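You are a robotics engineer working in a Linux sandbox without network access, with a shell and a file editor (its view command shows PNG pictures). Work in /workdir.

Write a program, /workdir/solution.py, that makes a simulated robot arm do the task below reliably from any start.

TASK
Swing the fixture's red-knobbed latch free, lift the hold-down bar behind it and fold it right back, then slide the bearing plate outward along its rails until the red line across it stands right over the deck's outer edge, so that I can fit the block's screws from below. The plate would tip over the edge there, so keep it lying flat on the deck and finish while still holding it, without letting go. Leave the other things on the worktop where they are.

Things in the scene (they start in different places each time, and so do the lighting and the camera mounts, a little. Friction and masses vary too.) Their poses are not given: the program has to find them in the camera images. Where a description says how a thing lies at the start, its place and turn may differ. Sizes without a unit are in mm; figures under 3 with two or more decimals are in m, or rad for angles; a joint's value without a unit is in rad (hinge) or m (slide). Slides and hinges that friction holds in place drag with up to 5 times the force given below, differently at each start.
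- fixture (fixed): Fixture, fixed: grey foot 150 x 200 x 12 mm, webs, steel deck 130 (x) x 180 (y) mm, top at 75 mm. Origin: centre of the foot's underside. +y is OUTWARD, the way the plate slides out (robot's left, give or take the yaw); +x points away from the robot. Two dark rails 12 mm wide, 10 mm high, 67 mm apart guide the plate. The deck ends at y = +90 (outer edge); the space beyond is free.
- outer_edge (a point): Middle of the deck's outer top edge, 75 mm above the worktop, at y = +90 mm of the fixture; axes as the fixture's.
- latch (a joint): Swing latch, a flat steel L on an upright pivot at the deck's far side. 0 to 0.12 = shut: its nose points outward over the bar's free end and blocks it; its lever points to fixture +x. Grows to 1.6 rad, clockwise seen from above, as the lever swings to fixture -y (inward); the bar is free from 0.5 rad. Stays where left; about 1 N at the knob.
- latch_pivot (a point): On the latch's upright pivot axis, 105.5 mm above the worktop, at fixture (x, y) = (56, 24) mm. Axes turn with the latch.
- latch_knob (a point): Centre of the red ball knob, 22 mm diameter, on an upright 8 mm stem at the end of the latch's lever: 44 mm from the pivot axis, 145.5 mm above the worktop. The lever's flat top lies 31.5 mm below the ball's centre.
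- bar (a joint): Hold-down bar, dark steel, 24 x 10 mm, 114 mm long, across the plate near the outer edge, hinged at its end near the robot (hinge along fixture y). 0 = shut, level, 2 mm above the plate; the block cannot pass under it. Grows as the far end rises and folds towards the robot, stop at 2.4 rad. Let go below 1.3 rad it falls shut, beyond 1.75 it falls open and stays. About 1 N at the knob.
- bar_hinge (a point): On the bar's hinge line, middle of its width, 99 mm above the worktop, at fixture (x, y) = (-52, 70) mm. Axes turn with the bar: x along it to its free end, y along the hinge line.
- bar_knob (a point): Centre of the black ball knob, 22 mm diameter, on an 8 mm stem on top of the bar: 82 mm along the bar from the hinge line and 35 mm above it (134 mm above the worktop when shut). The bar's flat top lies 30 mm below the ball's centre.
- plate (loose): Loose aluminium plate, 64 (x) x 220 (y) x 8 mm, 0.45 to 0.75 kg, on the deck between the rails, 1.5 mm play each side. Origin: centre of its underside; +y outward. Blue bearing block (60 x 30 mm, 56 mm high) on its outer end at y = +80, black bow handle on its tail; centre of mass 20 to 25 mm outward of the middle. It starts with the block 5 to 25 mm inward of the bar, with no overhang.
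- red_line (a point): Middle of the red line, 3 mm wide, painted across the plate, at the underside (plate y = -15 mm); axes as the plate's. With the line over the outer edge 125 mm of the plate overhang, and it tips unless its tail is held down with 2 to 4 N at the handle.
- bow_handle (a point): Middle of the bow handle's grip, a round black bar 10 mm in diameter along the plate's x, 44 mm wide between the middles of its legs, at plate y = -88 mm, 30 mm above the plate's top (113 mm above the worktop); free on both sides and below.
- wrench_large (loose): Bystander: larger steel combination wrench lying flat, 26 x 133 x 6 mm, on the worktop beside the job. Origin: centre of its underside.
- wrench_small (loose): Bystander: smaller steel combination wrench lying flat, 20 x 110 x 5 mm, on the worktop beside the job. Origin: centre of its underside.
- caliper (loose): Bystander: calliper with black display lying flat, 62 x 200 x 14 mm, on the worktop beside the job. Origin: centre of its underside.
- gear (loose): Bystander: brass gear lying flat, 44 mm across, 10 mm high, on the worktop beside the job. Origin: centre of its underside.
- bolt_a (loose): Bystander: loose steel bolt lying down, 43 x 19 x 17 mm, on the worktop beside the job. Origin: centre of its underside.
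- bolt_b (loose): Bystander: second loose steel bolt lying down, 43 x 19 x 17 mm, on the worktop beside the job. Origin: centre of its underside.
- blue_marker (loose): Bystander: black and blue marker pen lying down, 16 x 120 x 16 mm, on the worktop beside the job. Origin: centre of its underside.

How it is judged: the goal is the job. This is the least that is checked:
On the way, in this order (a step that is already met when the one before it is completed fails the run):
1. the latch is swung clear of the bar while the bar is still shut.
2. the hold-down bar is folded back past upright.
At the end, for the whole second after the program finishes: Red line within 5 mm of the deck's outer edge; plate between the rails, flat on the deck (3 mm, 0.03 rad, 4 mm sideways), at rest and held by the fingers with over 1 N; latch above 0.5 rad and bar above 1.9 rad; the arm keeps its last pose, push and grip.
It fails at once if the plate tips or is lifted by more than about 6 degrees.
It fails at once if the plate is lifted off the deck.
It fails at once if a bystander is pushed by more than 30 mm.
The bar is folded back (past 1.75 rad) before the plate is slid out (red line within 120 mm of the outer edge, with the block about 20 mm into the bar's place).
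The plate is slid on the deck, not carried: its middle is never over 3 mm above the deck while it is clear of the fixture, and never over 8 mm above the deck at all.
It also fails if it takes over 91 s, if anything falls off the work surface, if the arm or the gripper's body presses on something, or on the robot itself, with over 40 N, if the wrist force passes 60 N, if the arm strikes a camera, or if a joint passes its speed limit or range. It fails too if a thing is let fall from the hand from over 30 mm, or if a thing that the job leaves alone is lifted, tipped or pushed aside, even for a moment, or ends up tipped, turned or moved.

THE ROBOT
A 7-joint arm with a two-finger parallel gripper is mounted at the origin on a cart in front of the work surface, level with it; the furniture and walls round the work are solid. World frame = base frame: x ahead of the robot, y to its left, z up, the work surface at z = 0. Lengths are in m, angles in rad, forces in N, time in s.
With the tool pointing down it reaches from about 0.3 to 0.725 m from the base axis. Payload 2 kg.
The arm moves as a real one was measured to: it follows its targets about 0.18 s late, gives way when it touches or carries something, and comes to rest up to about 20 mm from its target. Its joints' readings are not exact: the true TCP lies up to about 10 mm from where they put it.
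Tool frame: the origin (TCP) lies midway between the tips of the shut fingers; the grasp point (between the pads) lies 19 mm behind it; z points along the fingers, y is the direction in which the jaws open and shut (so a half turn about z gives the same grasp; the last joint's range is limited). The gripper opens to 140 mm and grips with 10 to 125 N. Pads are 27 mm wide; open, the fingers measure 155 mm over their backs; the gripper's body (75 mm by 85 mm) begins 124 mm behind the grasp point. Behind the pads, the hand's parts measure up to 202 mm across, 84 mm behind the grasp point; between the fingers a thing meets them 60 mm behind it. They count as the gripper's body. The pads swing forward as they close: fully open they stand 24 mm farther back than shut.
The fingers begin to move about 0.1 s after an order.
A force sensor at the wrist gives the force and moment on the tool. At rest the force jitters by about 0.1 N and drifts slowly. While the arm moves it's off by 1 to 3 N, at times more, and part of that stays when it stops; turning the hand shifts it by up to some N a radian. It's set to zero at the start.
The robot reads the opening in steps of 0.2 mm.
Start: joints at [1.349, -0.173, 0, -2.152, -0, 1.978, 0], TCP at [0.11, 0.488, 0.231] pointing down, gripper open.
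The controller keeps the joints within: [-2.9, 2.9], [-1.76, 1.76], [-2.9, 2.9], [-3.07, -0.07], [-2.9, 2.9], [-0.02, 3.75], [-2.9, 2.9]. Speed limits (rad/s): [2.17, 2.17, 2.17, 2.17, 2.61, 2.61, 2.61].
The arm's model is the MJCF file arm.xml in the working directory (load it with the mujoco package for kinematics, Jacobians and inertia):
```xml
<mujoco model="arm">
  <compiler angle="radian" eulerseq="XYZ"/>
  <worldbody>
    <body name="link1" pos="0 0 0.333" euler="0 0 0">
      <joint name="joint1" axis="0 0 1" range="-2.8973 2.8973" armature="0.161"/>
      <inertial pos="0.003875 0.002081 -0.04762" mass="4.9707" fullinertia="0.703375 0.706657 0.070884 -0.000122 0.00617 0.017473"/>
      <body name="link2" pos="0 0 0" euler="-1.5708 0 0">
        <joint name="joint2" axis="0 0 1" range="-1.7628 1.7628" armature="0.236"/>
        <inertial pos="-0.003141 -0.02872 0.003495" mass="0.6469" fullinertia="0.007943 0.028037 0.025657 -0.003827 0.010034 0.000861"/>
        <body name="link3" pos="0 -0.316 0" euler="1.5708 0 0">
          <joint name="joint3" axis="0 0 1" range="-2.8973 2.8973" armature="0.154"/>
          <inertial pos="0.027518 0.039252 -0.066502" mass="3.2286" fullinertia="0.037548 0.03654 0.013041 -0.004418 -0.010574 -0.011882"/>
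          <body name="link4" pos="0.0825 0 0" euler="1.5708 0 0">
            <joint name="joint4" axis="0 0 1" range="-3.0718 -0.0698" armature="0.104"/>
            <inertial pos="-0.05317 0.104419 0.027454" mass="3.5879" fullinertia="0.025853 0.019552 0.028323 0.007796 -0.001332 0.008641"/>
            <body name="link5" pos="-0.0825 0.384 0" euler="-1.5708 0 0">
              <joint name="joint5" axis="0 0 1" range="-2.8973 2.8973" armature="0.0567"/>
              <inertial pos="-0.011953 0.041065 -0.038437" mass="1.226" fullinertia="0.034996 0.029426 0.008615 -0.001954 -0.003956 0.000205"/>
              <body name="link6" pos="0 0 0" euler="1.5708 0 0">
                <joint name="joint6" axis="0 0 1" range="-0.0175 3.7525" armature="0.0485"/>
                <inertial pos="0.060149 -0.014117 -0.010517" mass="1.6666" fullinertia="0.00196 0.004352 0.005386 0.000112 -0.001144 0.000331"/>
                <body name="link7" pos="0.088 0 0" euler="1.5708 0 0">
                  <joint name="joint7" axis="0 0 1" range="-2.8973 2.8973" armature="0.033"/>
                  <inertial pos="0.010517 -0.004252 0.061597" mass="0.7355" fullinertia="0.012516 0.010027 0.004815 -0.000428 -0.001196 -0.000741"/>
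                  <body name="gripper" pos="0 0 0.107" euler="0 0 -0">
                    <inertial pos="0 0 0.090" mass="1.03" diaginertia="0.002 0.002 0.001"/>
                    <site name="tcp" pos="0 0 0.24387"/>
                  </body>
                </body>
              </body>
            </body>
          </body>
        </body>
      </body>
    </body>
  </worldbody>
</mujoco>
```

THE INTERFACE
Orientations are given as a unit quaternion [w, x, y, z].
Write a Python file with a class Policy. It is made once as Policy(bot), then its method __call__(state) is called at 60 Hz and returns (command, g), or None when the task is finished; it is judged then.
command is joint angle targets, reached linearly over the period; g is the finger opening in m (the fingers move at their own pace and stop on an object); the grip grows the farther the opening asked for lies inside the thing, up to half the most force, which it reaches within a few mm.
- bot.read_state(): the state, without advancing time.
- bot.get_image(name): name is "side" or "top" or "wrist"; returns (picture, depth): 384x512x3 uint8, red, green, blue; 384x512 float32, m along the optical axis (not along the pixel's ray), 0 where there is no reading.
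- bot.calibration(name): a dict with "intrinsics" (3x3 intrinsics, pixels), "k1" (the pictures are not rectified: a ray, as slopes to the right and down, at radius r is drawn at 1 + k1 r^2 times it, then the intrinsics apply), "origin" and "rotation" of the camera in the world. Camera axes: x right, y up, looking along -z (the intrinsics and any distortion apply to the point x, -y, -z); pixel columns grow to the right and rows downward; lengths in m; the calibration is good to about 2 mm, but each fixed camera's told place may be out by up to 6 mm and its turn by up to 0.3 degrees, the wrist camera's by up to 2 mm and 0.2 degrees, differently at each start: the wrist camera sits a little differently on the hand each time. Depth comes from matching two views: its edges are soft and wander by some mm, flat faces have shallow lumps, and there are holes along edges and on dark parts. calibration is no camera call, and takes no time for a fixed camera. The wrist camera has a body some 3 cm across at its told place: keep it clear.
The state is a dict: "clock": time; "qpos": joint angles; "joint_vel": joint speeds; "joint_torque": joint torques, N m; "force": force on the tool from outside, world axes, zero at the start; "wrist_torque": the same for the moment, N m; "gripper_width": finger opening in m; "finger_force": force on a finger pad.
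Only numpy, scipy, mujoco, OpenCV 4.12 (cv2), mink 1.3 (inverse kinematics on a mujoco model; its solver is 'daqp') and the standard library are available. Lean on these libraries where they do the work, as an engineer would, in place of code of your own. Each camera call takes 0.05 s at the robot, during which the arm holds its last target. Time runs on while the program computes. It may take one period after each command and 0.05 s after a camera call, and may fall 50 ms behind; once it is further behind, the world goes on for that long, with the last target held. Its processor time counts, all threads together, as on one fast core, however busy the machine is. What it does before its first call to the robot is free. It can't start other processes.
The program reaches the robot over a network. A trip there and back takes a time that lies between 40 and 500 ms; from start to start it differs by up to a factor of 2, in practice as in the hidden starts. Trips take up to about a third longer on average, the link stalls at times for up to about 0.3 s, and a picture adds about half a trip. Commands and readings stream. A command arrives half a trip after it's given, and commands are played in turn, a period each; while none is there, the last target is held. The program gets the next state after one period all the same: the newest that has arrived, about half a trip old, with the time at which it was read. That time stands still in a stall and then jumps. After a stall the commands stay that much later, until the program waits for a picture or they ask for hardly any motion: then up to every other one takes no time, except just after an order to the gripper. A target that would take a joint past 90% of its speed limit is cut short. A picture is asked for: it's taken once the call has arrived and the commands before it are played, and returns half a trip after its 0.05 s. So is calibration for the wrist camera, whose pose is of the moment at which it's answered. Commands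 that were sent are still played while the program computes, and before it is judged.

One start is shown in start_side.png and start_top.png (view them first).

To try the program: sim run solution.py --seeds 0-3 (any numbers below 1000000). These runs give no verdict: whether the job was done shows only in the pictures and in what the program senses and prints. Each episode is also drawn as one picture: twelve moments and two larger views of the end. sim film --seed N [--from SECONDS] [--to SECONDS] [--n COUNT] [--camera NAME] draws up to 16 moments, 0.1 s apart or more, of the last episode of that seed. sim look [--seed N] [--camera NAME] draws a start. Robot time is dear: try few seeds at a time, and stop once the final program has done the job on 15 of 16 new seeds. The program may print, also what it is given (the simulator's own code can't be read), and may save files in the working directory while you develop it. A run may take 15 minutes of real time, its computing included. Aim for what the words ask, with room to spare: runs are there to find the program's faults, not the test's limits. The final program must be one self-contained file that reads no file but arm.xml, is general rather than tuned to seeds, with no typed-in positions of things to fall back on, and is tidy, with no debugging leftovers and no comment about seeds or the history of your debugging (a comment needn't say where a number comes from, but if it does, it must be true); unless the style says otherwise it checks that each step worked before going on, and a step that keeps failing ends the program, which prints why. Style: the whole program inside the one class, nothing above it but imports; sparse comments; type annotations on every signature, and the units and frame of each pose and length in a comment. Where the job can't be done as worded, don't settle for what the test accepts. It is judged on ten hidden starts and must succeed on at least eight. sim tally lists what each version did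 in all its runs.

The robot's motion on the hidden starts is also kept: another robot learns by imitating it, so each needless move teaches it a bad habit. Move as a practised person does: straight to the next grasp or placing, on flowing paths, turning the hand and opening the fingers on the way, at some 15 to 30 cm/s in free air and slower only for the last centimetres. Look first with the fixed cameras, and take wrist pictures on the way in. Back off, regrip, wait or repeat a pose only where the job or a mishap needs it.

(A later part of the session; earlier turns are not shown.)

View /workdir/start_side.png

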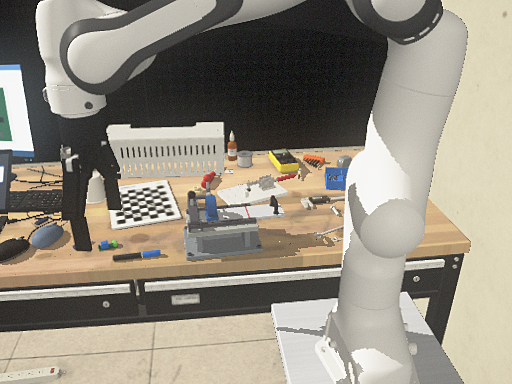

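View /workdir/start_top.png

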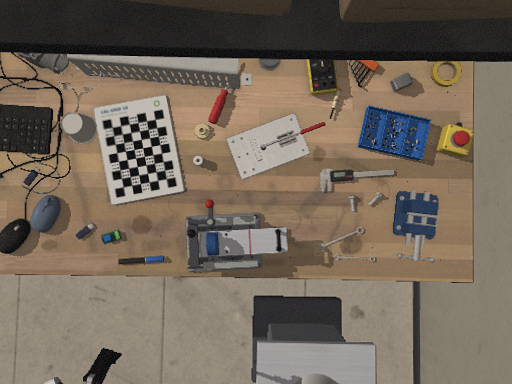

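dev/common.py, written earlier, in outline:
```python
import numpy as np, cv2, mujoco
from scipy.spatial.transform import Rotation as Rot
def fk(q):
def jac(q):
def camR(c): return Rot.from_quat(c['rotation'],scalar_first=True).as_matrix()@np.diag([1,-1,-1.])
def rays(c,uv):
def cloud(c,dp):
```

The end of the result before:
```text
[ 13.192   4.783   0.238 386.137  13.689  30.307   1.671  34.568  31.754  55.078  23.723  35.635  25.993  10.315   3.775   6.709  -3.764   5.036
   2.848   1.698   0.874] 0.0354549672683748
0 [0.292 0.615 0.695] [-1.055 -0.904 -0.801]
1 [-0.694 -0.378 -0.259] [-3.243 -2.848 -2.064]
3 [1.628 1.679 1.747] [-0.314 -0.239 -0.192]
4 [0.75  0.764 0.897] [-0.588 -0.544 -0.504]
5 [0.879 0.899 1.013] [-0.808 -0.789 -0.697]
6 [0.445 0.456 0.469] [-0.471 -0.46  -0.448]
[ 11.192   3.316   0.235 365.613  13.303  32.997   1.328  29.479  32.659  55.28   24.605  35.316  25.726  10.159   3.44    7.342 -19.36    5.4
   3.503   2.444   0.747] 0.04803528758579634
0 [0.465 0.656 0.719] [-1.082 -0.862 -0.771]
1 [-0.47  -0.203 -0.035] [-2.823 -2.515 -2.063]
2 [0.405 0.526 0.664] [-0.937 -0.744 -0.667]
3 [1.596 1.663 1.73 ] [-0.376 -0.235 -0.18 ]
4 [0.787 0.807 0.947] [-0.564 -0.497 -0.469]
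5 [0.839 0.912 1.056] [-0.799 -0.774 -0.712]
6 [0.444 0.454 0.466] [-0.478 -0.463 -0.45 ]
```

```bash
cd /workdir/dev; cat > t.py <<'E'
import pickle,glob
from common import *
np.set_printoptions(precision=4,suppress=True)
out=[]
for f in sorted(glob.glob('e1_*.pkl')):
    log,pics,fx=pickle.load(open(f,'rb'))
    F=Rot.from_euler('z',fx[2])
    for i in (2,5):
        n,(im,dp),c,s,s2,k=pics[i]
        P=cloud(c,dp); L=F.inv().apply(P.reshape(-1,3)-[fx[0],fx[1],0]).reshape(P.shape)
        m=(abs(L[...,0])<.02)&(L[...,1]>-.11)&(L[...,1]<-.02)&(dp>0)
        t=(dp>.3)&(abs(L[...,2])<.02)
        print(np.percentile(L[m][:,2],[10,50,90]),np.median(L[t][:,2]), np.linalg.lstsq(np.c_[L[t][:,:2],np.ones(t.sum())],L[t][:,2],rcond=None)[0])
        hc=cv2.applyColorMap((np.clip((P[...,2]-.06)/.1,0,1)*255).astype(np.uint8),cv2.COLORMAP_TURBO); hc[dp==0]=0
        sl=np.s_[0:230,30:330] if i==2 else np.s_[100:330,190:490]
        out.append(np.hstack([cv2.resize(x[sl],None,fx=3,fy=3,interpolation=cv2.INTER_CUBIC) for x in (im[...,::-1],hc)]))
cv2.imwrite('a.png',np.vstack(out[:2]));cv2.imwrite('b.png',np.vstack(out[2:]))
E
python t.py
```

View /workdir/dev/a.png

View /workdir/dev/b.png

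```text
[0.0885 0.0896 0.0907] 0.008119267114729213 [ 0.0201 -0.0074  0.007 ]
[0.0878 0.2803 0.3238] 0.006061013001411876 [ 0.0218 -0.0081  0.006 ]
[0.0878 0.0888 0.0899] 0.007506882936592241 [ 0.0218 -0.0034  0.0058]
[0.0871 0.2783 0.3239] 0.005547025726817201 [ 0.0184 -0.0082  0.0046]
```

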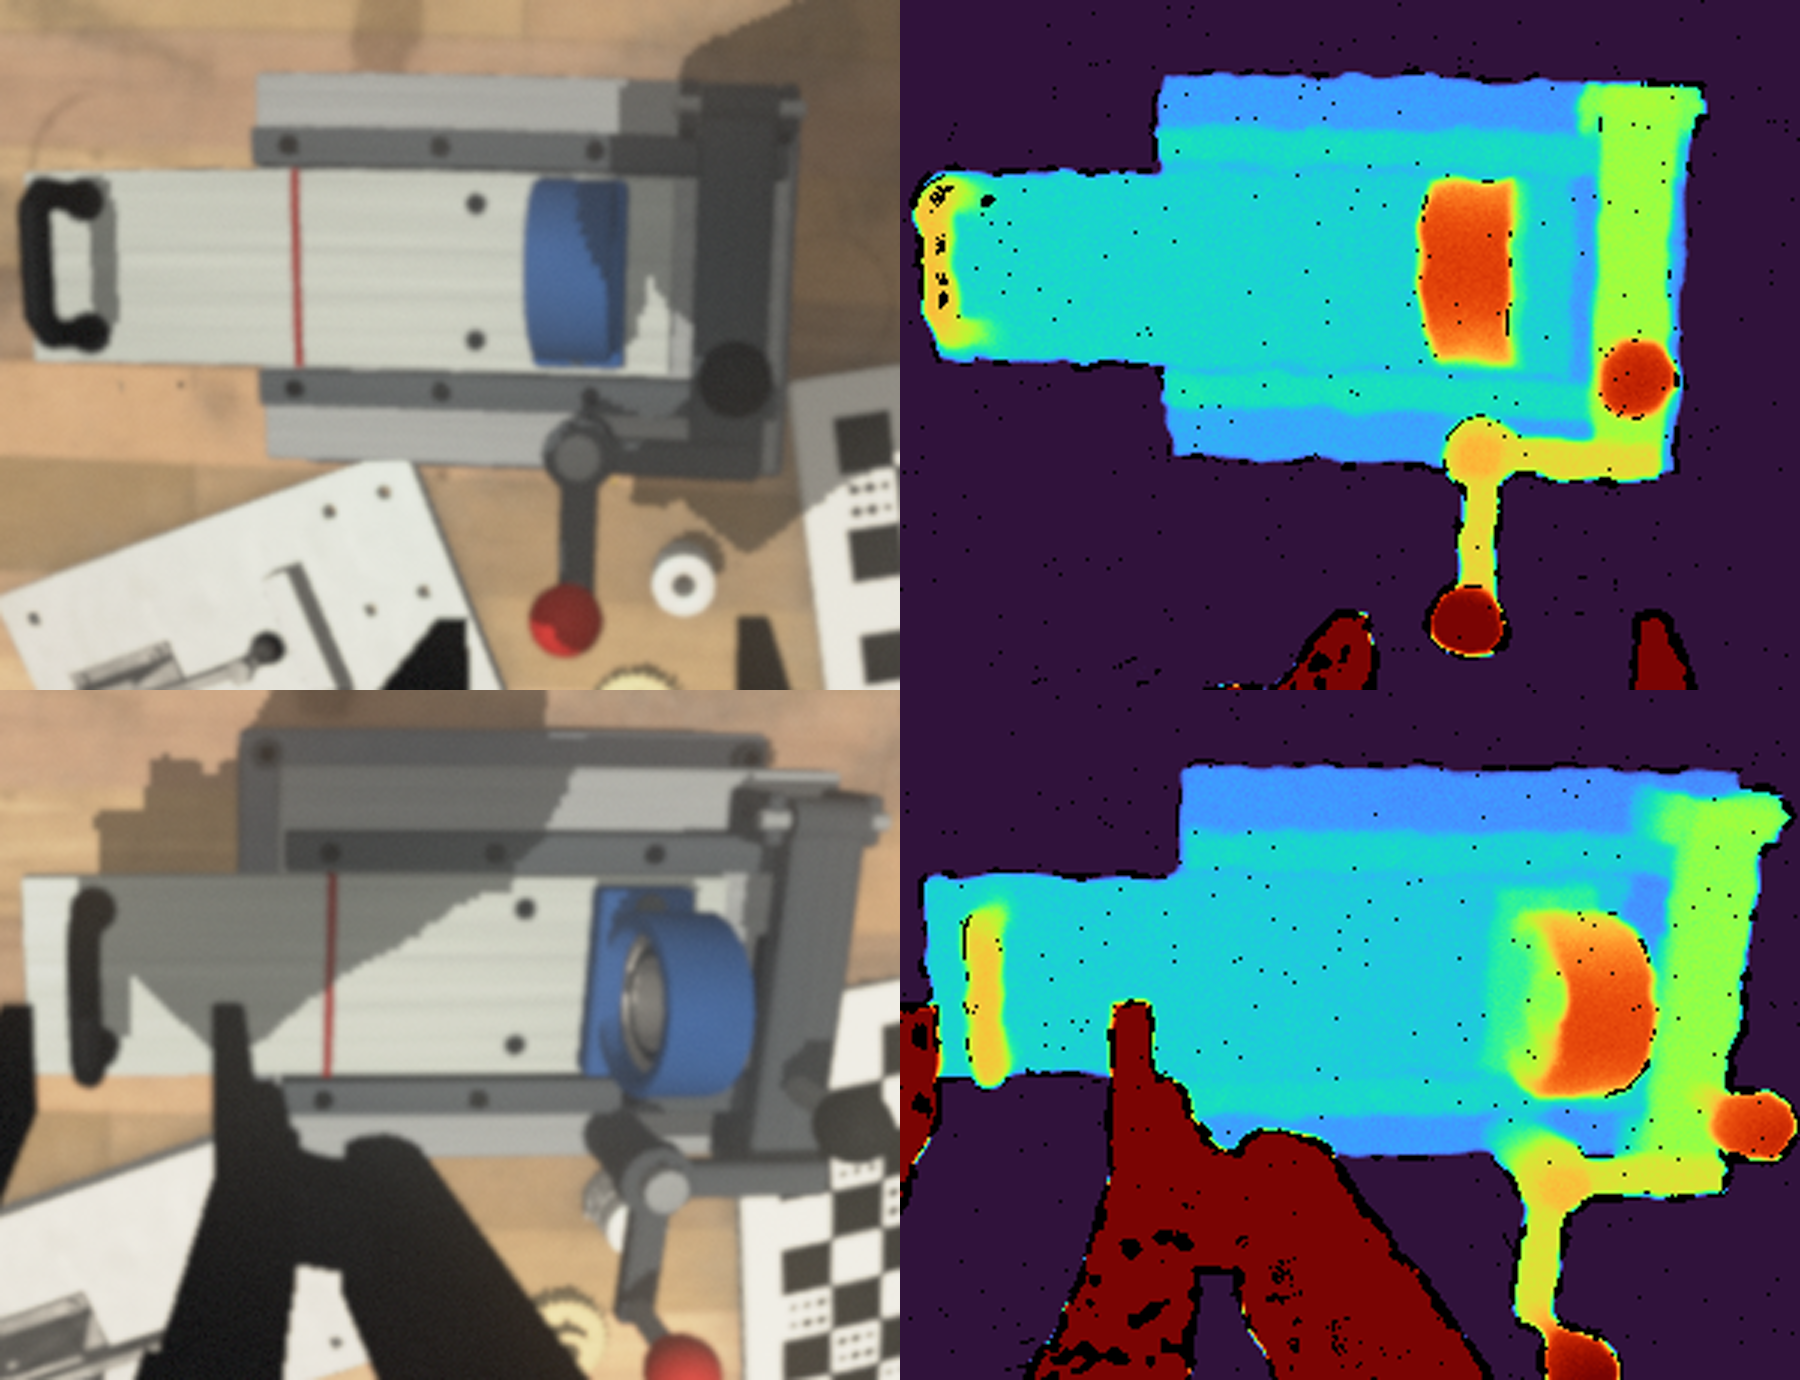

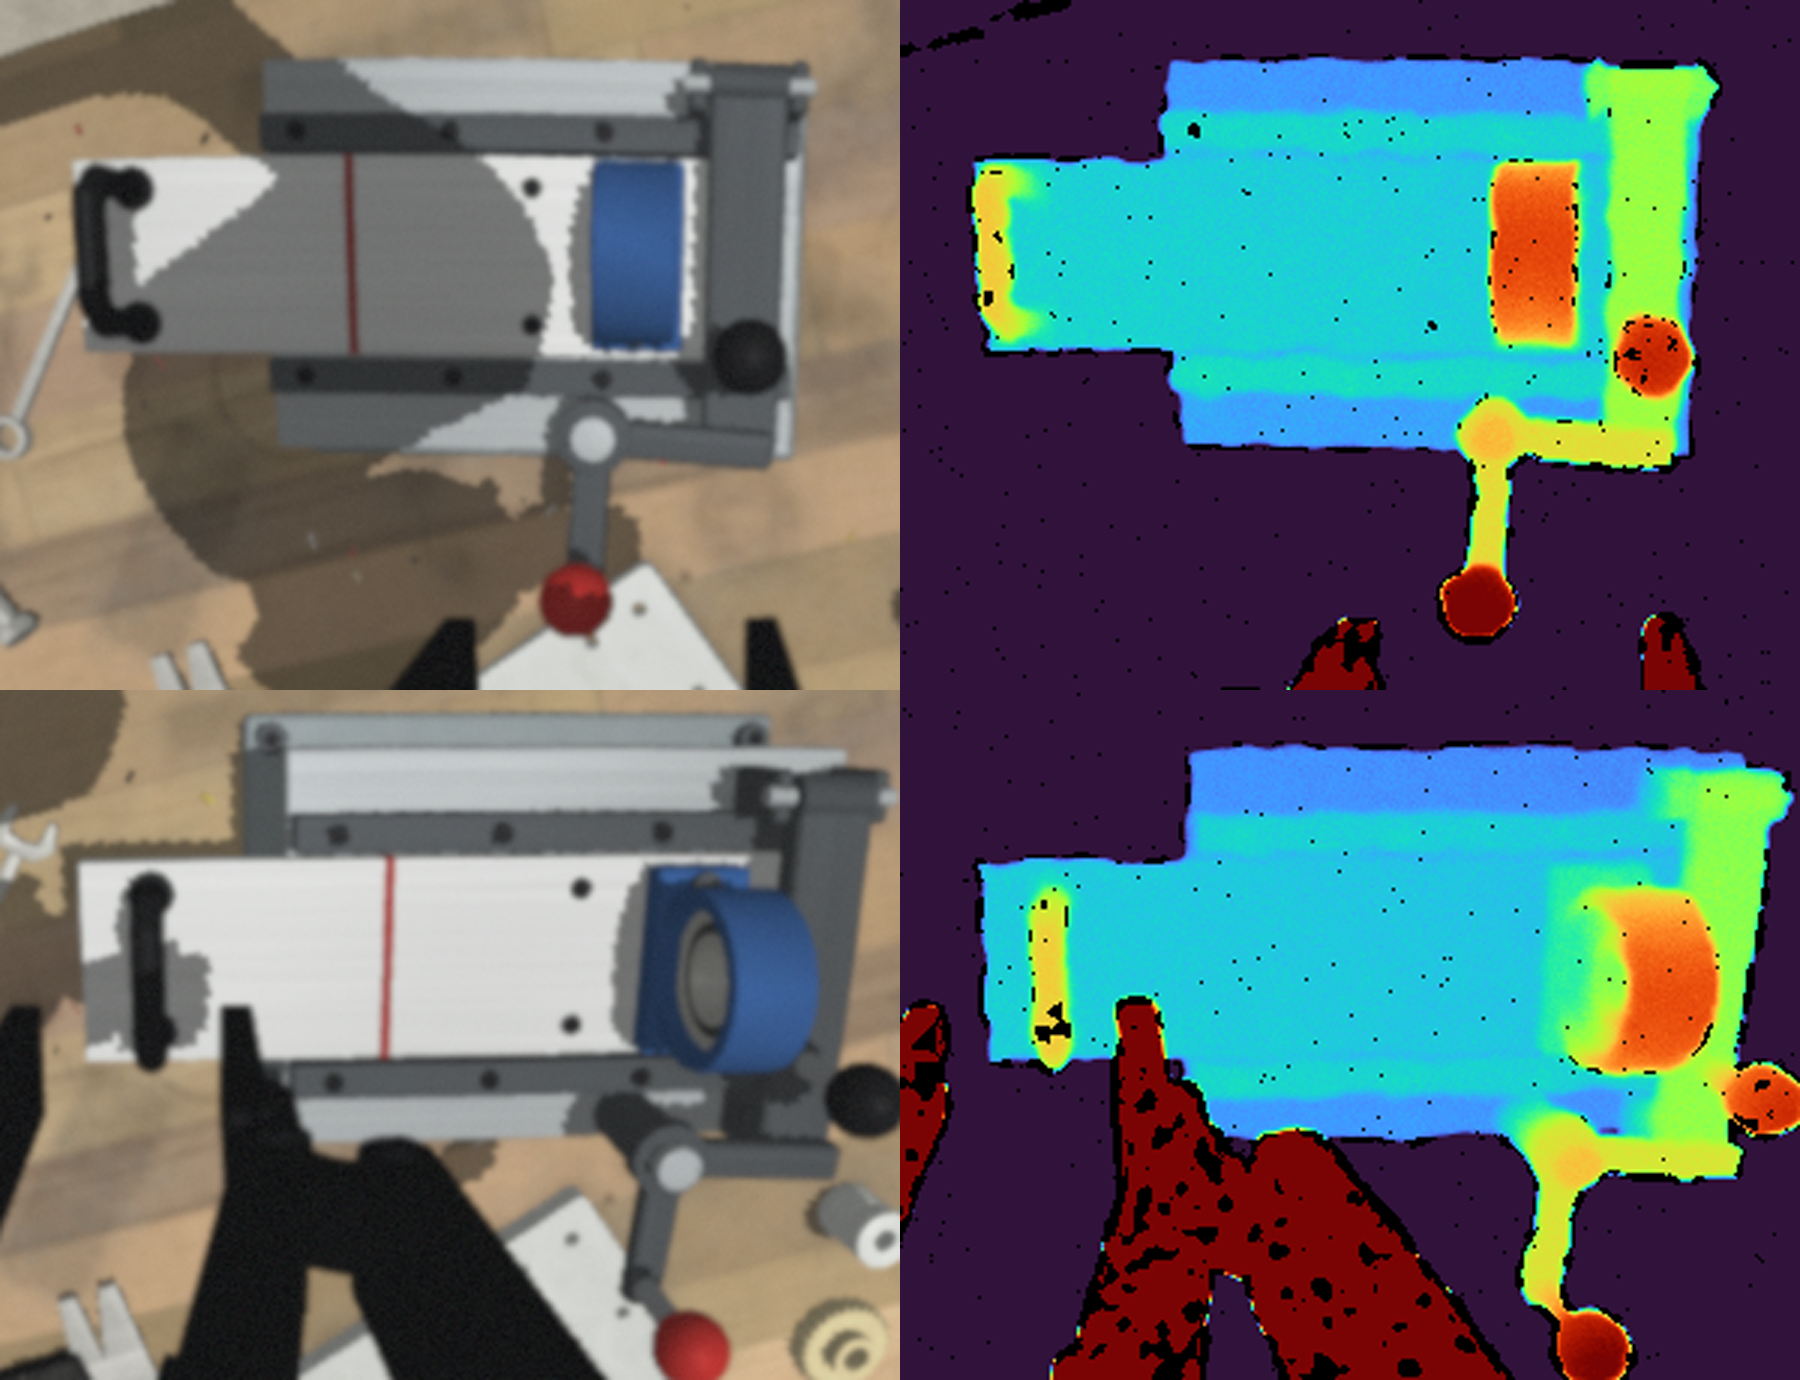

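```bash
cd /workdir/dev; cat > t.py <<'E'
import pickle,glob
from common import *
from scipy.optimize import least_squares
np.set_printoptions(precision=4,suppress=True,linewidth=160)
out=[]
def proj(c,P):
    R=camR(c); return cv2.projectPoints((P.reshape(-1,3)-c['origin'])@R,np.zeros(3),np.zeros(3),c['intrinsics'],np.array([c['k1'],0,0,0]))[0].reshape(*P.shape[:-1],2)
for f in sorted(glob.glob('e1_*.pkl')):
    log,pics,fx=pickle.load(open(f,'rb'))
    for i in (1,2,3,5,6):
        F=Rot.from_euler('z',fx[2]); o=np.array([fx[0],fx[1],0])
        n,(im,dp),c,s,s2,k=pics[i]
        P=cloud(c,dp)[dp>0]; L=F.inv().apply(P-o)
        t=(abs(L[:,2])<.02)&(np.hypot(L[:,0],L[:,1])<.3)
        a=least_squares(lambda a:L[t][::20,:2]@a[:2]+a[2]-L[t][::20,2],[0,0,0.],loss='cauchy',f_scale=.001).x
        m=(abs(L[:,0])<.025)&(L[:,1]>-.11)&(L[:,1]<-.0)&(abs(L[:,2]-.088)<.01)
        b=np.linalg.lstsq(np.c_[L[m][:,:2],np.ones(m.sum())],L[m][:,2],rcond=None)[0]
        o=o+[0,0,a[2]]; F=F*Rot.from_rotvec([a[1],-a[0],0]); L=F.inv().apply(P-o)
        dz=np.median(L[m][:,2])-.083; o[2]+=dz
        print(a,b,dz)
        gx,gy=np.mgrid[-.08:.08:.0005,-.18:.11:.0005]
        uv=proj(c,F.apply(np.c_[gx.ravel(),gy.ravel(),np.full(gx.size,.085)]).reshape(*gx.shape,3)+o).astype(np.float32)
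        O=cv2.remap(im,uv,None,cv2.INTER_CUBIC)
        g=np.log(O.astype(np.float32).mean(2)+5); bh=cv2.morphologyEx(cv2.GaussianBlur(g,(0,0),1.5),cv2.MORPH_BLACKHAT,cv2.getStructuringElement(cv2.MORPH_ELLIPSE,(19,19)))
        n,l,st,ce=cv2.connectedComponentsWithStats((bh>.2).astype(np.uint8))
        print(np.array([(ce[j,1]*.5-80,ce[j,0]*.5-180,st[j,4]) for j in range(1,n) if 40<st[j,4]<200 and st[j,2]<18 and st[j,3]<18]).round(1).tolist())
        out.append(np.hstack([O[...,::-1],cv2.cvtColor((bh*400).clip(0,255).astype(np.uint8),cv2.COLOR_GRAY2BGR)]))
cv2.imwrite('a.png',np.hstack([np.vstack(out[:5]),np.vstack(out[5:])]))
E
python t.py
```

View /workdir/dev/a.png

```text
[ 0.015  -0.0088  0.0058] [ 0.0202 -0.0026  0.0895] 0.000250654500305203
[[-30.8, -87.4, 88.0], [-30.2, -37.2, 82.0], [-29.3, 12.9, 79.0], [-11.8, -26.4, 158.0], [32.2, -27.0, 149.0], [48.4, -88.6, 86.0], [49.2, -38.4, 114.0], [75.2, -76.3, 41.0]]
[ 0.0174 -0.0086  0.0059] [ 0.0269 -0.0066  0.0891] 0.00011639474156273366
[[-49.1, 41.7, 41.0], [-48.4, 73.4, 55.0], [-30.0, -89.3, 110.0], [-29.4, -39.3, 94.0], [-28.6, 11.1, 87.0], [-11.4, -27.7, 158.0], [32.6, -28.4, 156.0], [49.3, -90.5, 128.0], [49.9, -40.4, 112.0], [62.4, 3.0, 49.0], [77.7, 12.6, 80.0]]
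[ 0.0169 -0.0075  0.0068] [ 0.035  -0.0033  0.0902] 0.00015660870693834372
[[-50.5, 79.8, 84.0], [-46.1, 39.6, 127.0], [-29.8, -89.1, 195.0], [-29.1, -38.9, 145.0], [-28.2, 11.5, 117.0], [-11.6, -26.9, 170.0], [32.4, -27.5, 165.0], [49.6, -90.2, 150.0], [50.4, -39.8, 144.0], [78.5, -68.8, 47.0]]
[ 0.0132 -0.0099  0.0043] [0.0233 0.0151 0.0893] 0.00018363713617967903
[[-59.2, -108.1, 72.0], [-46.0, 46.7, 87.0], [-43.8, 54.3, 48.0], [-29.5, -89.1, 66.0], [-28.3, 11.3, 110.0], [-15.1, -5.2, 41.0], [-11.7, -28.6, 157.0], [2.6, 12.5, 47.0], [26.1, 19.7, 41.0], [32.3, -29.2, 155.0], [36.7, 16.2, 69.0], [41.0, -164.8, 140.0], [46.9, 98.2, 92.0], [50.0, -90.0, 128.0], [50.6, -39.9, 110.0], [52.6, 10.9, 68.0]]
[ 0.0185 -0.0069  0.0067] [ 0.0185 -0.0002  0.09  ] -0.00015824766780377086
[[-59.1, -79.0, 147.0], [-57.3, 67.8, 119.0], [-44.5, 42.5, 167.0], [-44.5, 73.5, 136.0], [-29.0, -88.5, 134.0], [-28.5, -38.2, 128.0], [-27.6, 12.0, 69.0], [-11.3, -26.8, 166.0], [32.7, -27.3, 173.0], [37.3, 48.3, 67.0], [50.1, -89.4, 148.0], [50.8, -39.0, 133.0], [51.8, 94.9, 42.0], [78.4, -83.6, 76.0]]
[ 0.0164 -0.0076  0.0048] [ 0.014  -0.008   0.0881] 0.0002587839358808852
[[-59.5, 81.3, 103.0], [-48.9, 53.9, 54.0], [-36.8, -84.6, 124.0], [-36.8, 15.8, 130.0], [-18.6, -8.2, 162.0], [25.3, -8.5, 165.0], [39.6, 43.0, 89.0], [42.8, -84.7, 140.0], [42.7, -34.4, 134.0], [42.8, 15.6, 126.0], [52.6, 51.9, 118.0], [53.1, 28.8, 55.0], [71.3, 68.5, 81.0], [70.2, -90.3, 105.0]]
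[ 0.0159 -0.0084  0.0049] [ 0.0155 -0.0083  0.0883] 0.0003396915539169293
[[-34.7, -86.2, 116.0], [-34.7, 14.3, 128.0], [-16.8, -8.9, 158.0], [27.2, -9.3, 169.0], [40.9, 41.3, 67.0], [44.7, -86.0, 134.0], [44.8, -35.8, 156.0], [44.9, 14.3, 128.0], [57.2, 19.2, 133.0], [72.4, 18.6, 75.0]]
[ 0.0177 -0.0064  0.006 ] [ 0.0161 -0.0063  0.0893] 0.00030907553745193606
[[-40.1, 72.7, 103.0], [-34.2, -85.5, 187.0], [-34.3, -35.1, 171.0], [-34.2, 15.2, 186.0], [-22.1, 36.7, 62.0], [-16.8, -7.9, 167.0], [1.5, 4.3, 112.0], [27.3, -7.9, 170.0], [27.8, 82.0, 89.0], [45.2, -85.5, 129.0], [45.2, -35.2, 121.0], [45.1, 15.4, 91.0], [49.2, 65.7, 68.0], [53.1, 82.2, 44.0]]
[ 0.0133 -0.0103  0.0035] [ 0.0133 -0.0102  0.0868] 0.00031143792710217055
[[-62.5, -105.9, 169.0], [-34.2, -35.6, 146.0], [-34.5, 14.8, 141.0], [-34.1, -85.9, 138.0], [-20.1, 13.2, 96.0], [-19.7, -178.7, 87.0], [-17.1, -9.9, 173.0], [-17.4, -143.7, 122.0], [26.9, -9.9, 169.0], [36.8, 72.9, 51.0], [45.1, -35.4, 138.0], [45.1, -85.7, 136.0], [45.4, 14.8, 135.0], [65.0, 103.8, 75.0], [69.2, 41.2, 61.0], [72.9, 14.2, 92.0]]
[ 0.0155 -0.0064  0.0057] [ 0.0186 -0.0056  0.0891] 0.00033310775692338424
[[-40.0, 41.6, 72.0], [-34.2, -34.7, 143.0], [-34.5, 15.6, 132.0], [-34.3, -84.8, 123.0], [-17.2, -7.8, 163.0], [-15.4, 14.5, 55.0], [21.0, 15.0, 59.0], [26.7, -8.1, 125.0], [31.9, -147.9, 145.0], [36.0, 61.9, 84.0], [45.2, -84.8, 119.0], [45.3, -34.5, 125.0], [78.4, -76.6, 70.0]]
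```

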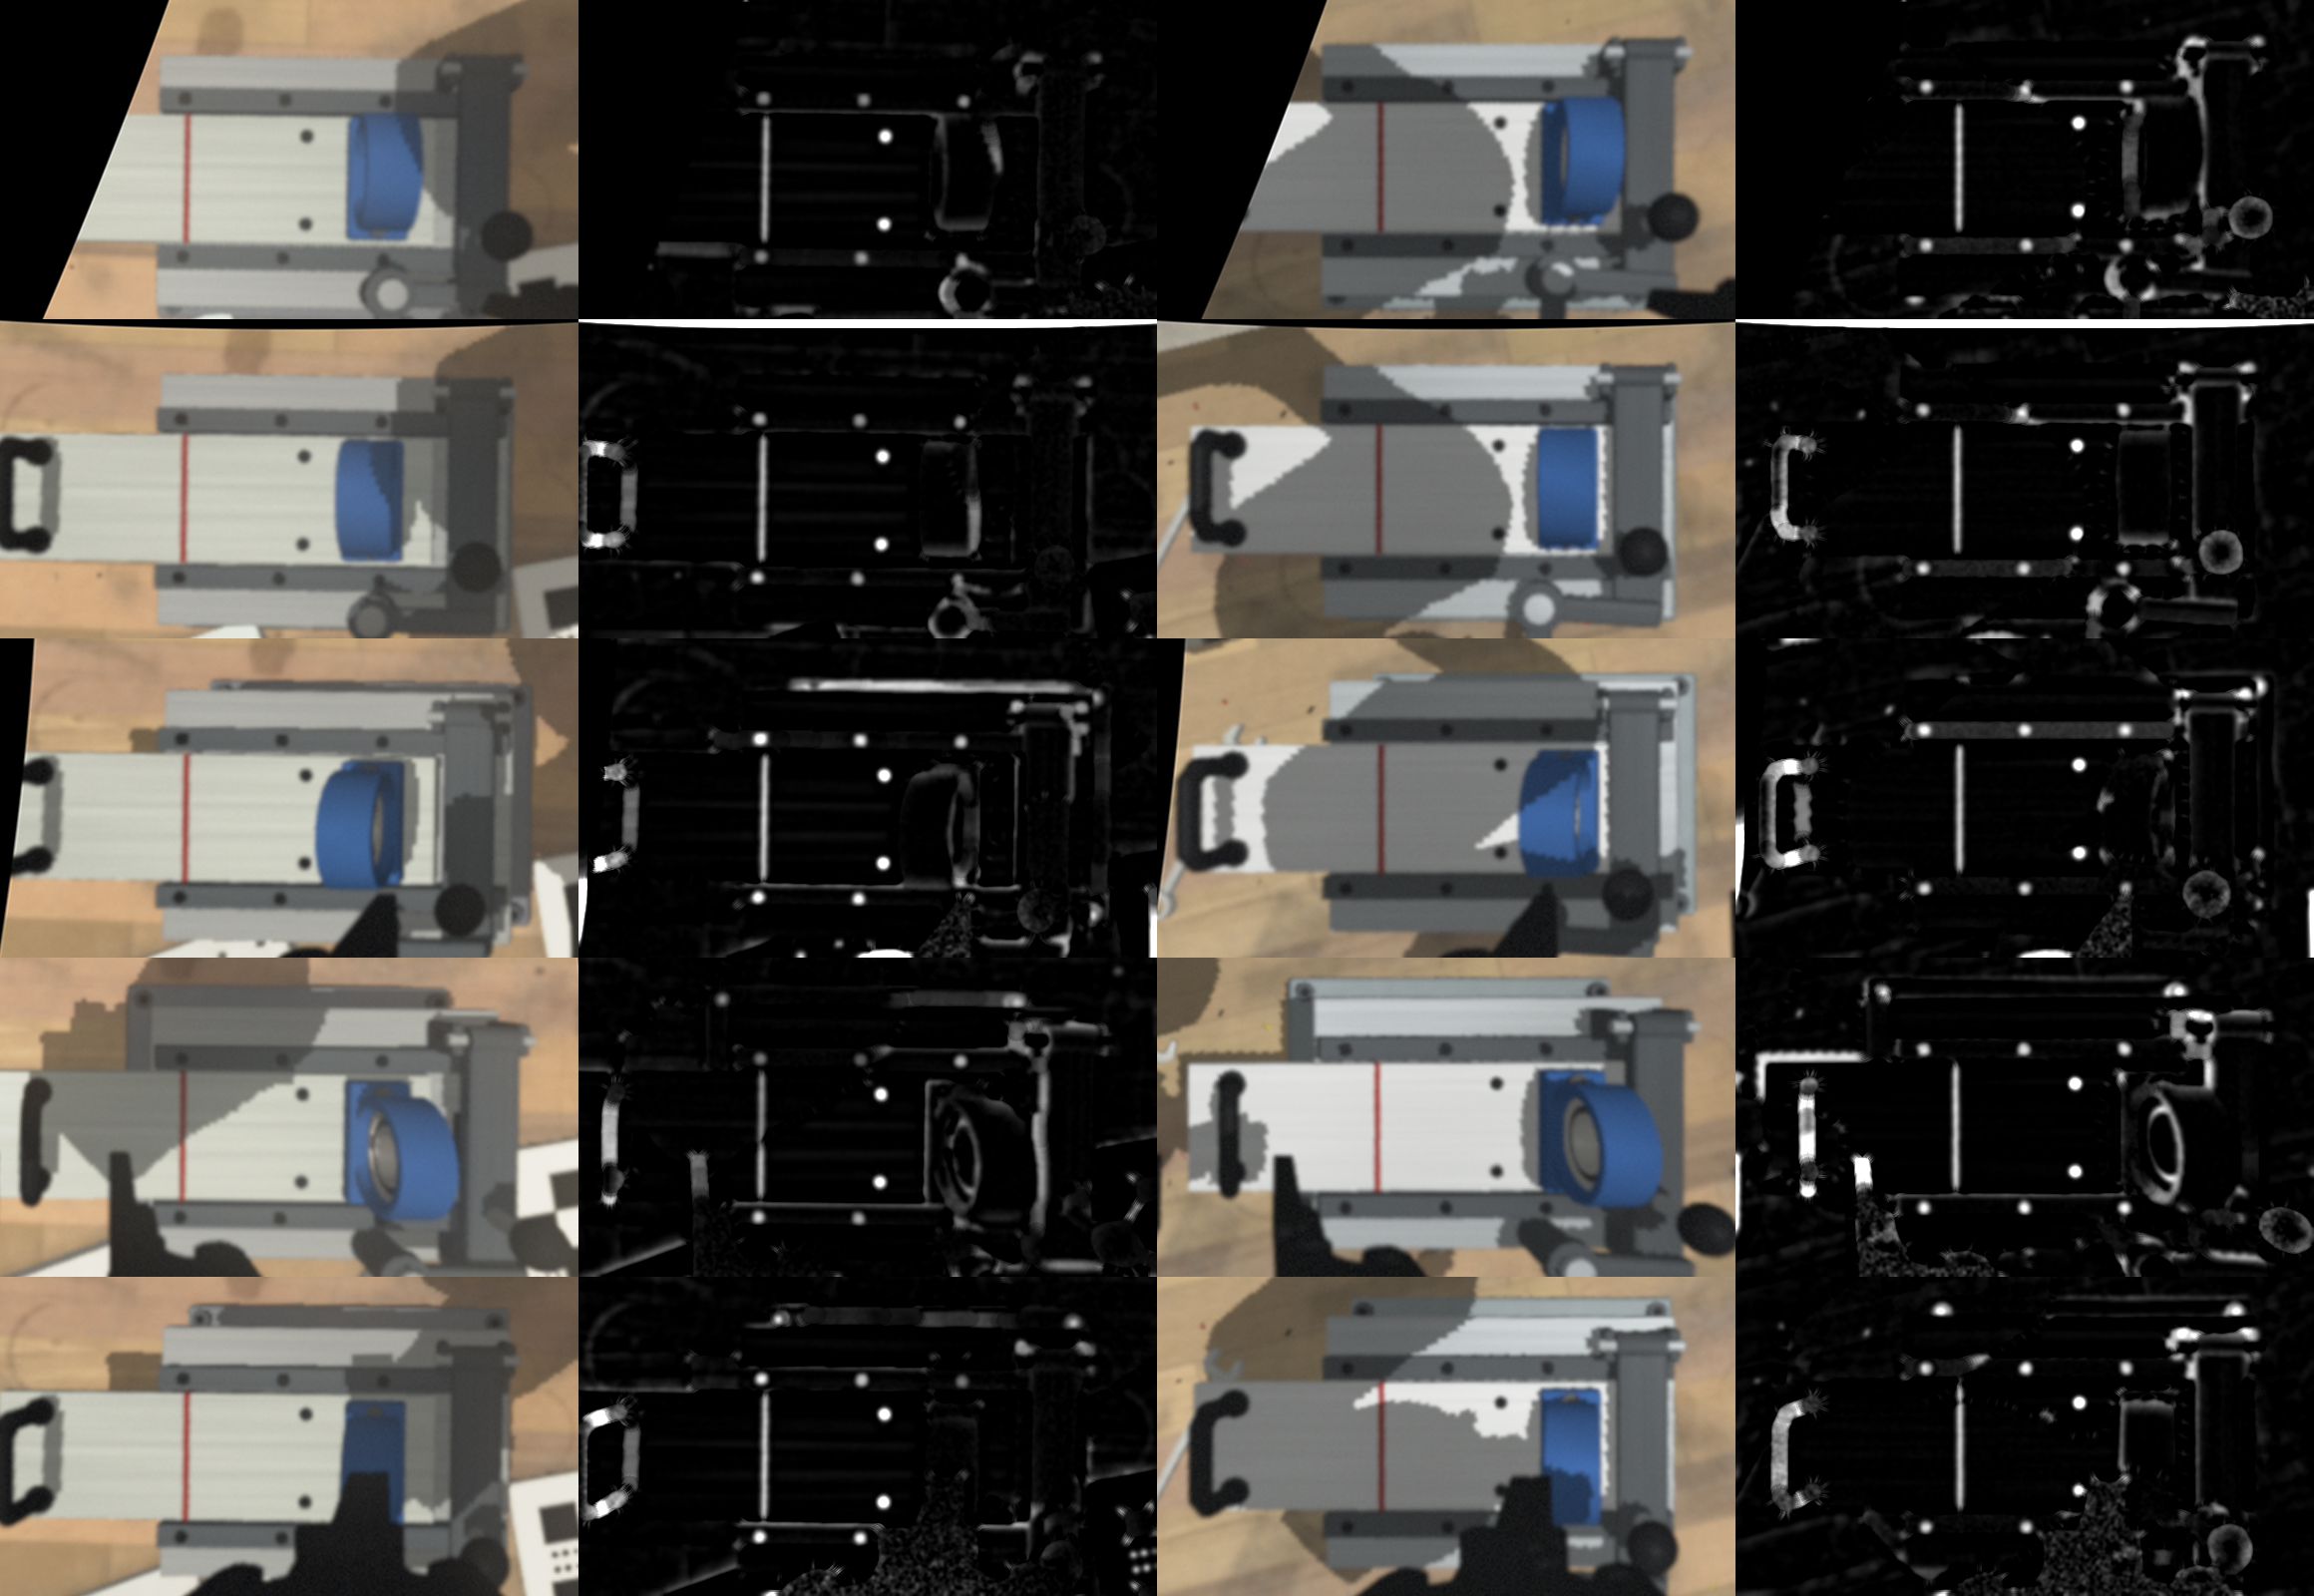

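```bash
cd /workdir/dev; cat > t.py <<'E'
import pickle,glob
from common import *
from scipy.optimize import least_squares
np.set_printoptions(precision=2,suppress=True,linewidth=160)
def proj(c,P):
    R=camR(c); return cv2.projectPoints((P.reshape(-1,3)-c['origin'])@R,np.zeros(3),np.zeros(3),c['intrinsics'],np.array([c['k1'],0,0,0]))[0].reshape(*P.shape[:-1],2)
out=[]
for f,y0 in zip(sorted(glob.glob('e1_*.pkl')),[(10,-89),(5,-85)]):
    log,pics,fx=pickle.load(open(f,'rb'))
    for i in (1,2,3,5,6):
        F=Rot.from_euler('z',fx[2]); o=np.array([fx[0],fx[1],0])
        n,(im,dp),c,s,s2,k=pics[i]
        P=cloud(c,dp)[dp>0]; L=F.inv().apply(P-o)
        t=(abs(L[:,2])<.02)&(np.hypot(L[:,0],L[:,1])<.3)
        a=least_squares(lambda a:L[t][::20,:2]@a[:2]+a[2]-L[t][::20,2],[0,0,0.],loss='cauchy',f_scale=.001).x
        o=o+[0,0,a[2]]; F=F*Rot.from_rotvec([a[1],-a[0],0])
        def ortho(z):
            gx,gy=np.mgrid[-.08:.08:.0005,-.18:.11:.0005]
            uv=proj(c,F.apply(np.c_[gx.ravel(),gy.ravel(),np.full(gx.size,z)]).reshape(*gx.shape,3)+o).astype(np.float32)
            return cv2.remap(im.astype(np.float32),uv,None,cv2.INTER_CUBIC)
        g=np.log(ortho(.0865).mean(2)+5); bh=cv2.morphologyEx(cv2.GaussianBlur(g,(0,0),1.5),cv2.MORPH_BLACKHAT,cv2.getStructuringElement(cv2.MORPH_ELLIPSE,(19,19)))
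        n,l,st,ce=cv2.connectedComponentsWithStats((bh>.2).astype(np.uint8))
        C=np.array([(ce[j,1]*.5-80,ce[j,0]*.5-180) for j in range(1,n) if 60<st[j,4]<200 and st[j,2]<18 and st[j,3]<18])
        Mo=np.array([(x,y) for x in(-39.5,39.5) for y in (-76,-26,24)])
        d=np.linalg.norm((Mo+[y0[0],y0[1]+76])[:,None]-C,axis=2); ok=d.min(1)<4
        A,_=cv2.estimateAffinePartial2D(Mo[ok],C[d.argmin(1)[ok]],method=cv2.LMEDS)
        o=o+F.apply([A[0,2]/1e3,A[1,2]/1e3,0]); F=F*Rot.from_euler('z',np.arctan2(A[1,0],A[0,0]))
        def edge(z,x0,x1,ya,yb):
            O=ortho(z)[int((x0+80)*2):int((x1+80)*2),int((ya+180)*2):int((yb+180)*2)].mean(0)
            gr=np.linalg.norm(np.gradient(O,axis=0),axis=1); w=(gr-gr.max()*.5).clip(0); return round(float(ya+.5*(w@np.arange(len(w)))/w.sum()),2)
        print(ok.sum(),round(np.hypot(A[0,0],A[1,0]),4),'deck in',edge(.075,-62,-50,-94,-86),edge(.075,52,62,-94,-86),'rail',edge(.085,-43,-36,-94,-84),edge(.085,36,43,-94,-84),'out',edge(.075,-20,10,86,94),edge(.075,50,62,86,94))
        out.append(ortho(.075).clip(0,255).astype(np.uint8)[...,::-1].copy())
        for y in (-90,90):
            for x in range(0,320,30): out[-1][x:x+6,(y+180)*2]=(0,255,0)
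cv2.imwrite('a.png',np.hstack([np.vstack(out[:5]),np.vstack(out[5:])]))
import mink
cfg=mink.Configuration(M); task=mink.FrameTask('tcp','site',1.0,0.5); post=mink.PostureTask(M,np.array([0,0,1,0,0,0,0])*0.02+1e-3)
q0=np.array([.5,-.17,0,-2.15,0,1.98,.5]); post.set_target(q0)
for x,y,yaw in [(.42,.15,.3),(.42,.15,0),(.42,.15,-.3),(.47,.2,0),(.52,.27,0)]:
  for lean in (0,.15,.3,.45,.6):
    th=min(1.8+lean,2.35)+.403; F=Rot.from_euler('z',yaw); R=F*Rot.from_euler('y',-lean)*Rot.from_euler('x',np.pi)
    p=F.apply([-.052+.0892*np.cos(th),.07,.099+.0892*np.sin(th)])+[x,y,0]+R.apply([0,0,.013])
    cfg.update(q0); task.set_target(mink.SE3.from_rotation_and_translation(mink.SO3(R.as_quat(scalar_first=True)),p))
    for i in range(100): cfg.integrate_inplace(mink.solve_ik(cfg,[task,post],1/60,'daqp',1e-3,limits=[mink.ConfigurationLimit(M)]),1/60)
    pp,_=fk(cfg.q); print(x,y,yaw,lean,cfg.q,round(np.linalg.norm(pp-p),4),'r tcp',np.hypot(*p[:2]).round(2),'wrist',np.hypot(*D.xpos[5][:2]).round(2),D.xpos[5][2].round(2),'cam',np.hypot(*(p+R.apply([-.075,-.0165,-.224]))[:2]).round(2))
E
python t.py
```

View /workdir/dev/a.png

```text
5 0.9997 deck in -90.84 -90.85 rail -89.22 -89.28 out 90.6 91.54
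5 1.0001 deck in -90.98 -90.98 rail -88.94 -88.93 out 89.82 90.1
5 1.0008 deck in -91.12 -90.99 rail -89.37 -89.09 out 88.67 88.1
4 1.0005 deck in -90.4 -86.79 rail -89.44 -88.09 out 89.69 90.01
5 0.9985 deck in -90.87 -90.85 rail -89.16 -88.79 out 89.33 89.42
5 1.0016 deck in -92.05 -90.86 rail -88.92 -89.08 out 91.07 92.42
5 1.0018 deck in -91.02 -91.07 rail -88.96 -88.93 out 89.04 89.2
6 1.0029 deck in -90.93 -90.99 rail -88.88 -88.78 out 88.46 91.37
6 1.0014 deck in -90.58 -86.91 rail -88.78 -93.05 out 87.17 88.28
5 1.0021 deck in -91.06 -90.93 rail -88.98 -88.86 out 87.25 90.5
0.42 0.15 0.3 0 [ 0.56 -0.58 -0.   -2.71 -0.    2.13  0.26] 0.0 r tcp 0.35 wrist 0.26 0.51 cam 0.29
0.42 0.15 0.3 0.15 [ 0.6  -0.78  0.   -2.9  -0.06  2.27  0.33] 0.0 r tcp 0.34 wrist 0.21 0.48 cam 0.25
0.42 0.15 0.3 0.3 [ 0.74 -0.97 -0.12 -3.07 -0.3   2.36  0.54] 0.0029 r tcp 0.34 wrist 0.16 0.46 cam 0.22
0.42 0.15 0.3 0.45 [ 1.72 -1.76 -0.98 -3.07 -1.41  1.44  1.29] 0.0171 r tcp 0.33 wrist 0.16 0.45 cam 0.19
0.42 0.15 0.3 0.6 [ 1.89 -1.76 -0.98 -3.07 -1.54  1.35  1.42] 0.0515 r tcp 0.33 wrist 0.16 0.45 cam 0.17
0.42 0.15 0 0 [ 0.61 -0.47  0.   -2.62  0.    2.16  0.61] 0.0 r tcp 0.38 wrist 0.3 0.51 cam 0.34
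0.42 0.15 0 0.15 [ 0.69 -0.61  0.   -2.79 -0.13  2.29  0.77] 0.0 r tcp 0.38 wrist 0.25 0.49 cam 0.31
0.42 0.15 0 0.3 [ 0.77 -0.72  0.   -2.94 -0.31  2.41  0.99] 0.0 r tcp 0.37 wrist 0.21 0.46 cam 0.29
0.42 0.15 0 0.45 [ 0.85 -0.8   0.   -3.06 -0.56  2.48  1.26] 0.0 r tcp 0.37 wrist 0.18 0.43 cam 0.27
0.42 0.15 0 0.6 [ 1.26 -0.82 -0.34 -3.07 -1.11  2.29  1.76] 0.0057 r tcp 0.37 wrist 0.18 0.42 cam 0.26
0.42 0.15 -0.3 0 [ 0.63 -0.35  0.   -2.52  0.    2.17  0.93] 0.0 r tcp 0.42 wrist 0.33 0.51 cam 0.4
0.42 0.15 -0.3 0.15 [ 0.73 -0.43  0.   -2.64 -0.17  2.28  1.14] 0.0 r tcp 0.42 wrist 0.3 0.49 cam 0.38
0.42 0.15 -0.3 0.3 [ 0.83 -0.47  0.   -2.74 -0.39  2.36  1.39] 0.0 r tcp 0.41 wrist 0.28 0.47 cam 0.37
0.42 0.15 -0.3 0.45 [ 0.93 -0.48  0.   -2.8  -0.63  2.38  1.68] 0.0 r tcp 0.41 wrist 0.27 0.45 cam 0.36
0.42 0.15 -0.3 0.6 [ 1.04 -0.44  0.   -2.83 -0.86  2.33  1.97] 0.0 r tcp 0.41 wrist 0.26 0.43 cam 0.36
0.47 0.2 0 0 [ 0.64 -0.24  0.   -2.42  0.    2.18  0.64] 0.0 r tcp 0.45 wrist 0.37 0.51 cam 0.41
0.47 0.2 0 0.15 [ 0.7  -0.36  0.   -2.59 -0.14  2.34  0.79] 0.0 r tcp 0.45 wrist 0.32 0.49 cam 0.38
0.47 0.2 0 0.3 [ 0.77 -0.44  0.   -2.74 -0.34  2.49  1.02] 0.0 r tcp 0.44 wrist 0.28 0.46 cam 0.36
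0.47 0.2 0 0.45 [ 0.81 -0.49  0.   -2.85 -0.64  2.59  1.33] 0.0 r tcp 0.44 wrist 0.25 0.44 cam 0.34
0.47 0.2 0 0.6 [ 0.87 -0.5   0.   -2.91 -1.    2.6   1.7 ] 0.0 r tcp 0.44 wrist 0.24 0.42 cam 0.33
0.52 0.27 0 0 [ 0.69 -0.    0.   -2.15 -0.    2.15  0.69] 0.0 r tcp 0.54 wrist 0.45 0.51 cam 0.49
0.52 0.27 0 0.15 [ 0.75 -0.1   0.   -2.33 -0.14  2.33  0.84] 0.0 r tcp 0.53 wrist 0.4 0.49 cam 0.47
0.52 0.27 0 0.3 [ 0.8  -0.17  0.   -2.48 -0.36  2.49  1.06] 0.0 r tcp 0.53 wrist 0.37 0.46 cam 0.44
0.52 0.27 0 0.45 [ 0.84 -0.21  0.   -2.59 -0.67  2.59  1.38] 0.0 r tcp 0.52 wrist 0.34 0.44 cam 0.42
0.52 0.27 0 0.6 [ 0.88 -0.21  0.   -2.64 -1.03  2.61  1.75] 0.0 r tcp 0.52 wrist 0.33 0.42 cam 0.41
/workdir/dev/t.py:21: RuntimeWarning: invalid value encountered in log
  g=np.log(ortho(.0865).mean(2)+5); bh=cv2.morphologyEx(cv2.GaussianBlur(g,(0,0),1.5),cv2.MORPH_BLACKHAT,cv2.getStructuringElement(cv2.MORPH_ELLIPSE,(19,19)))
```

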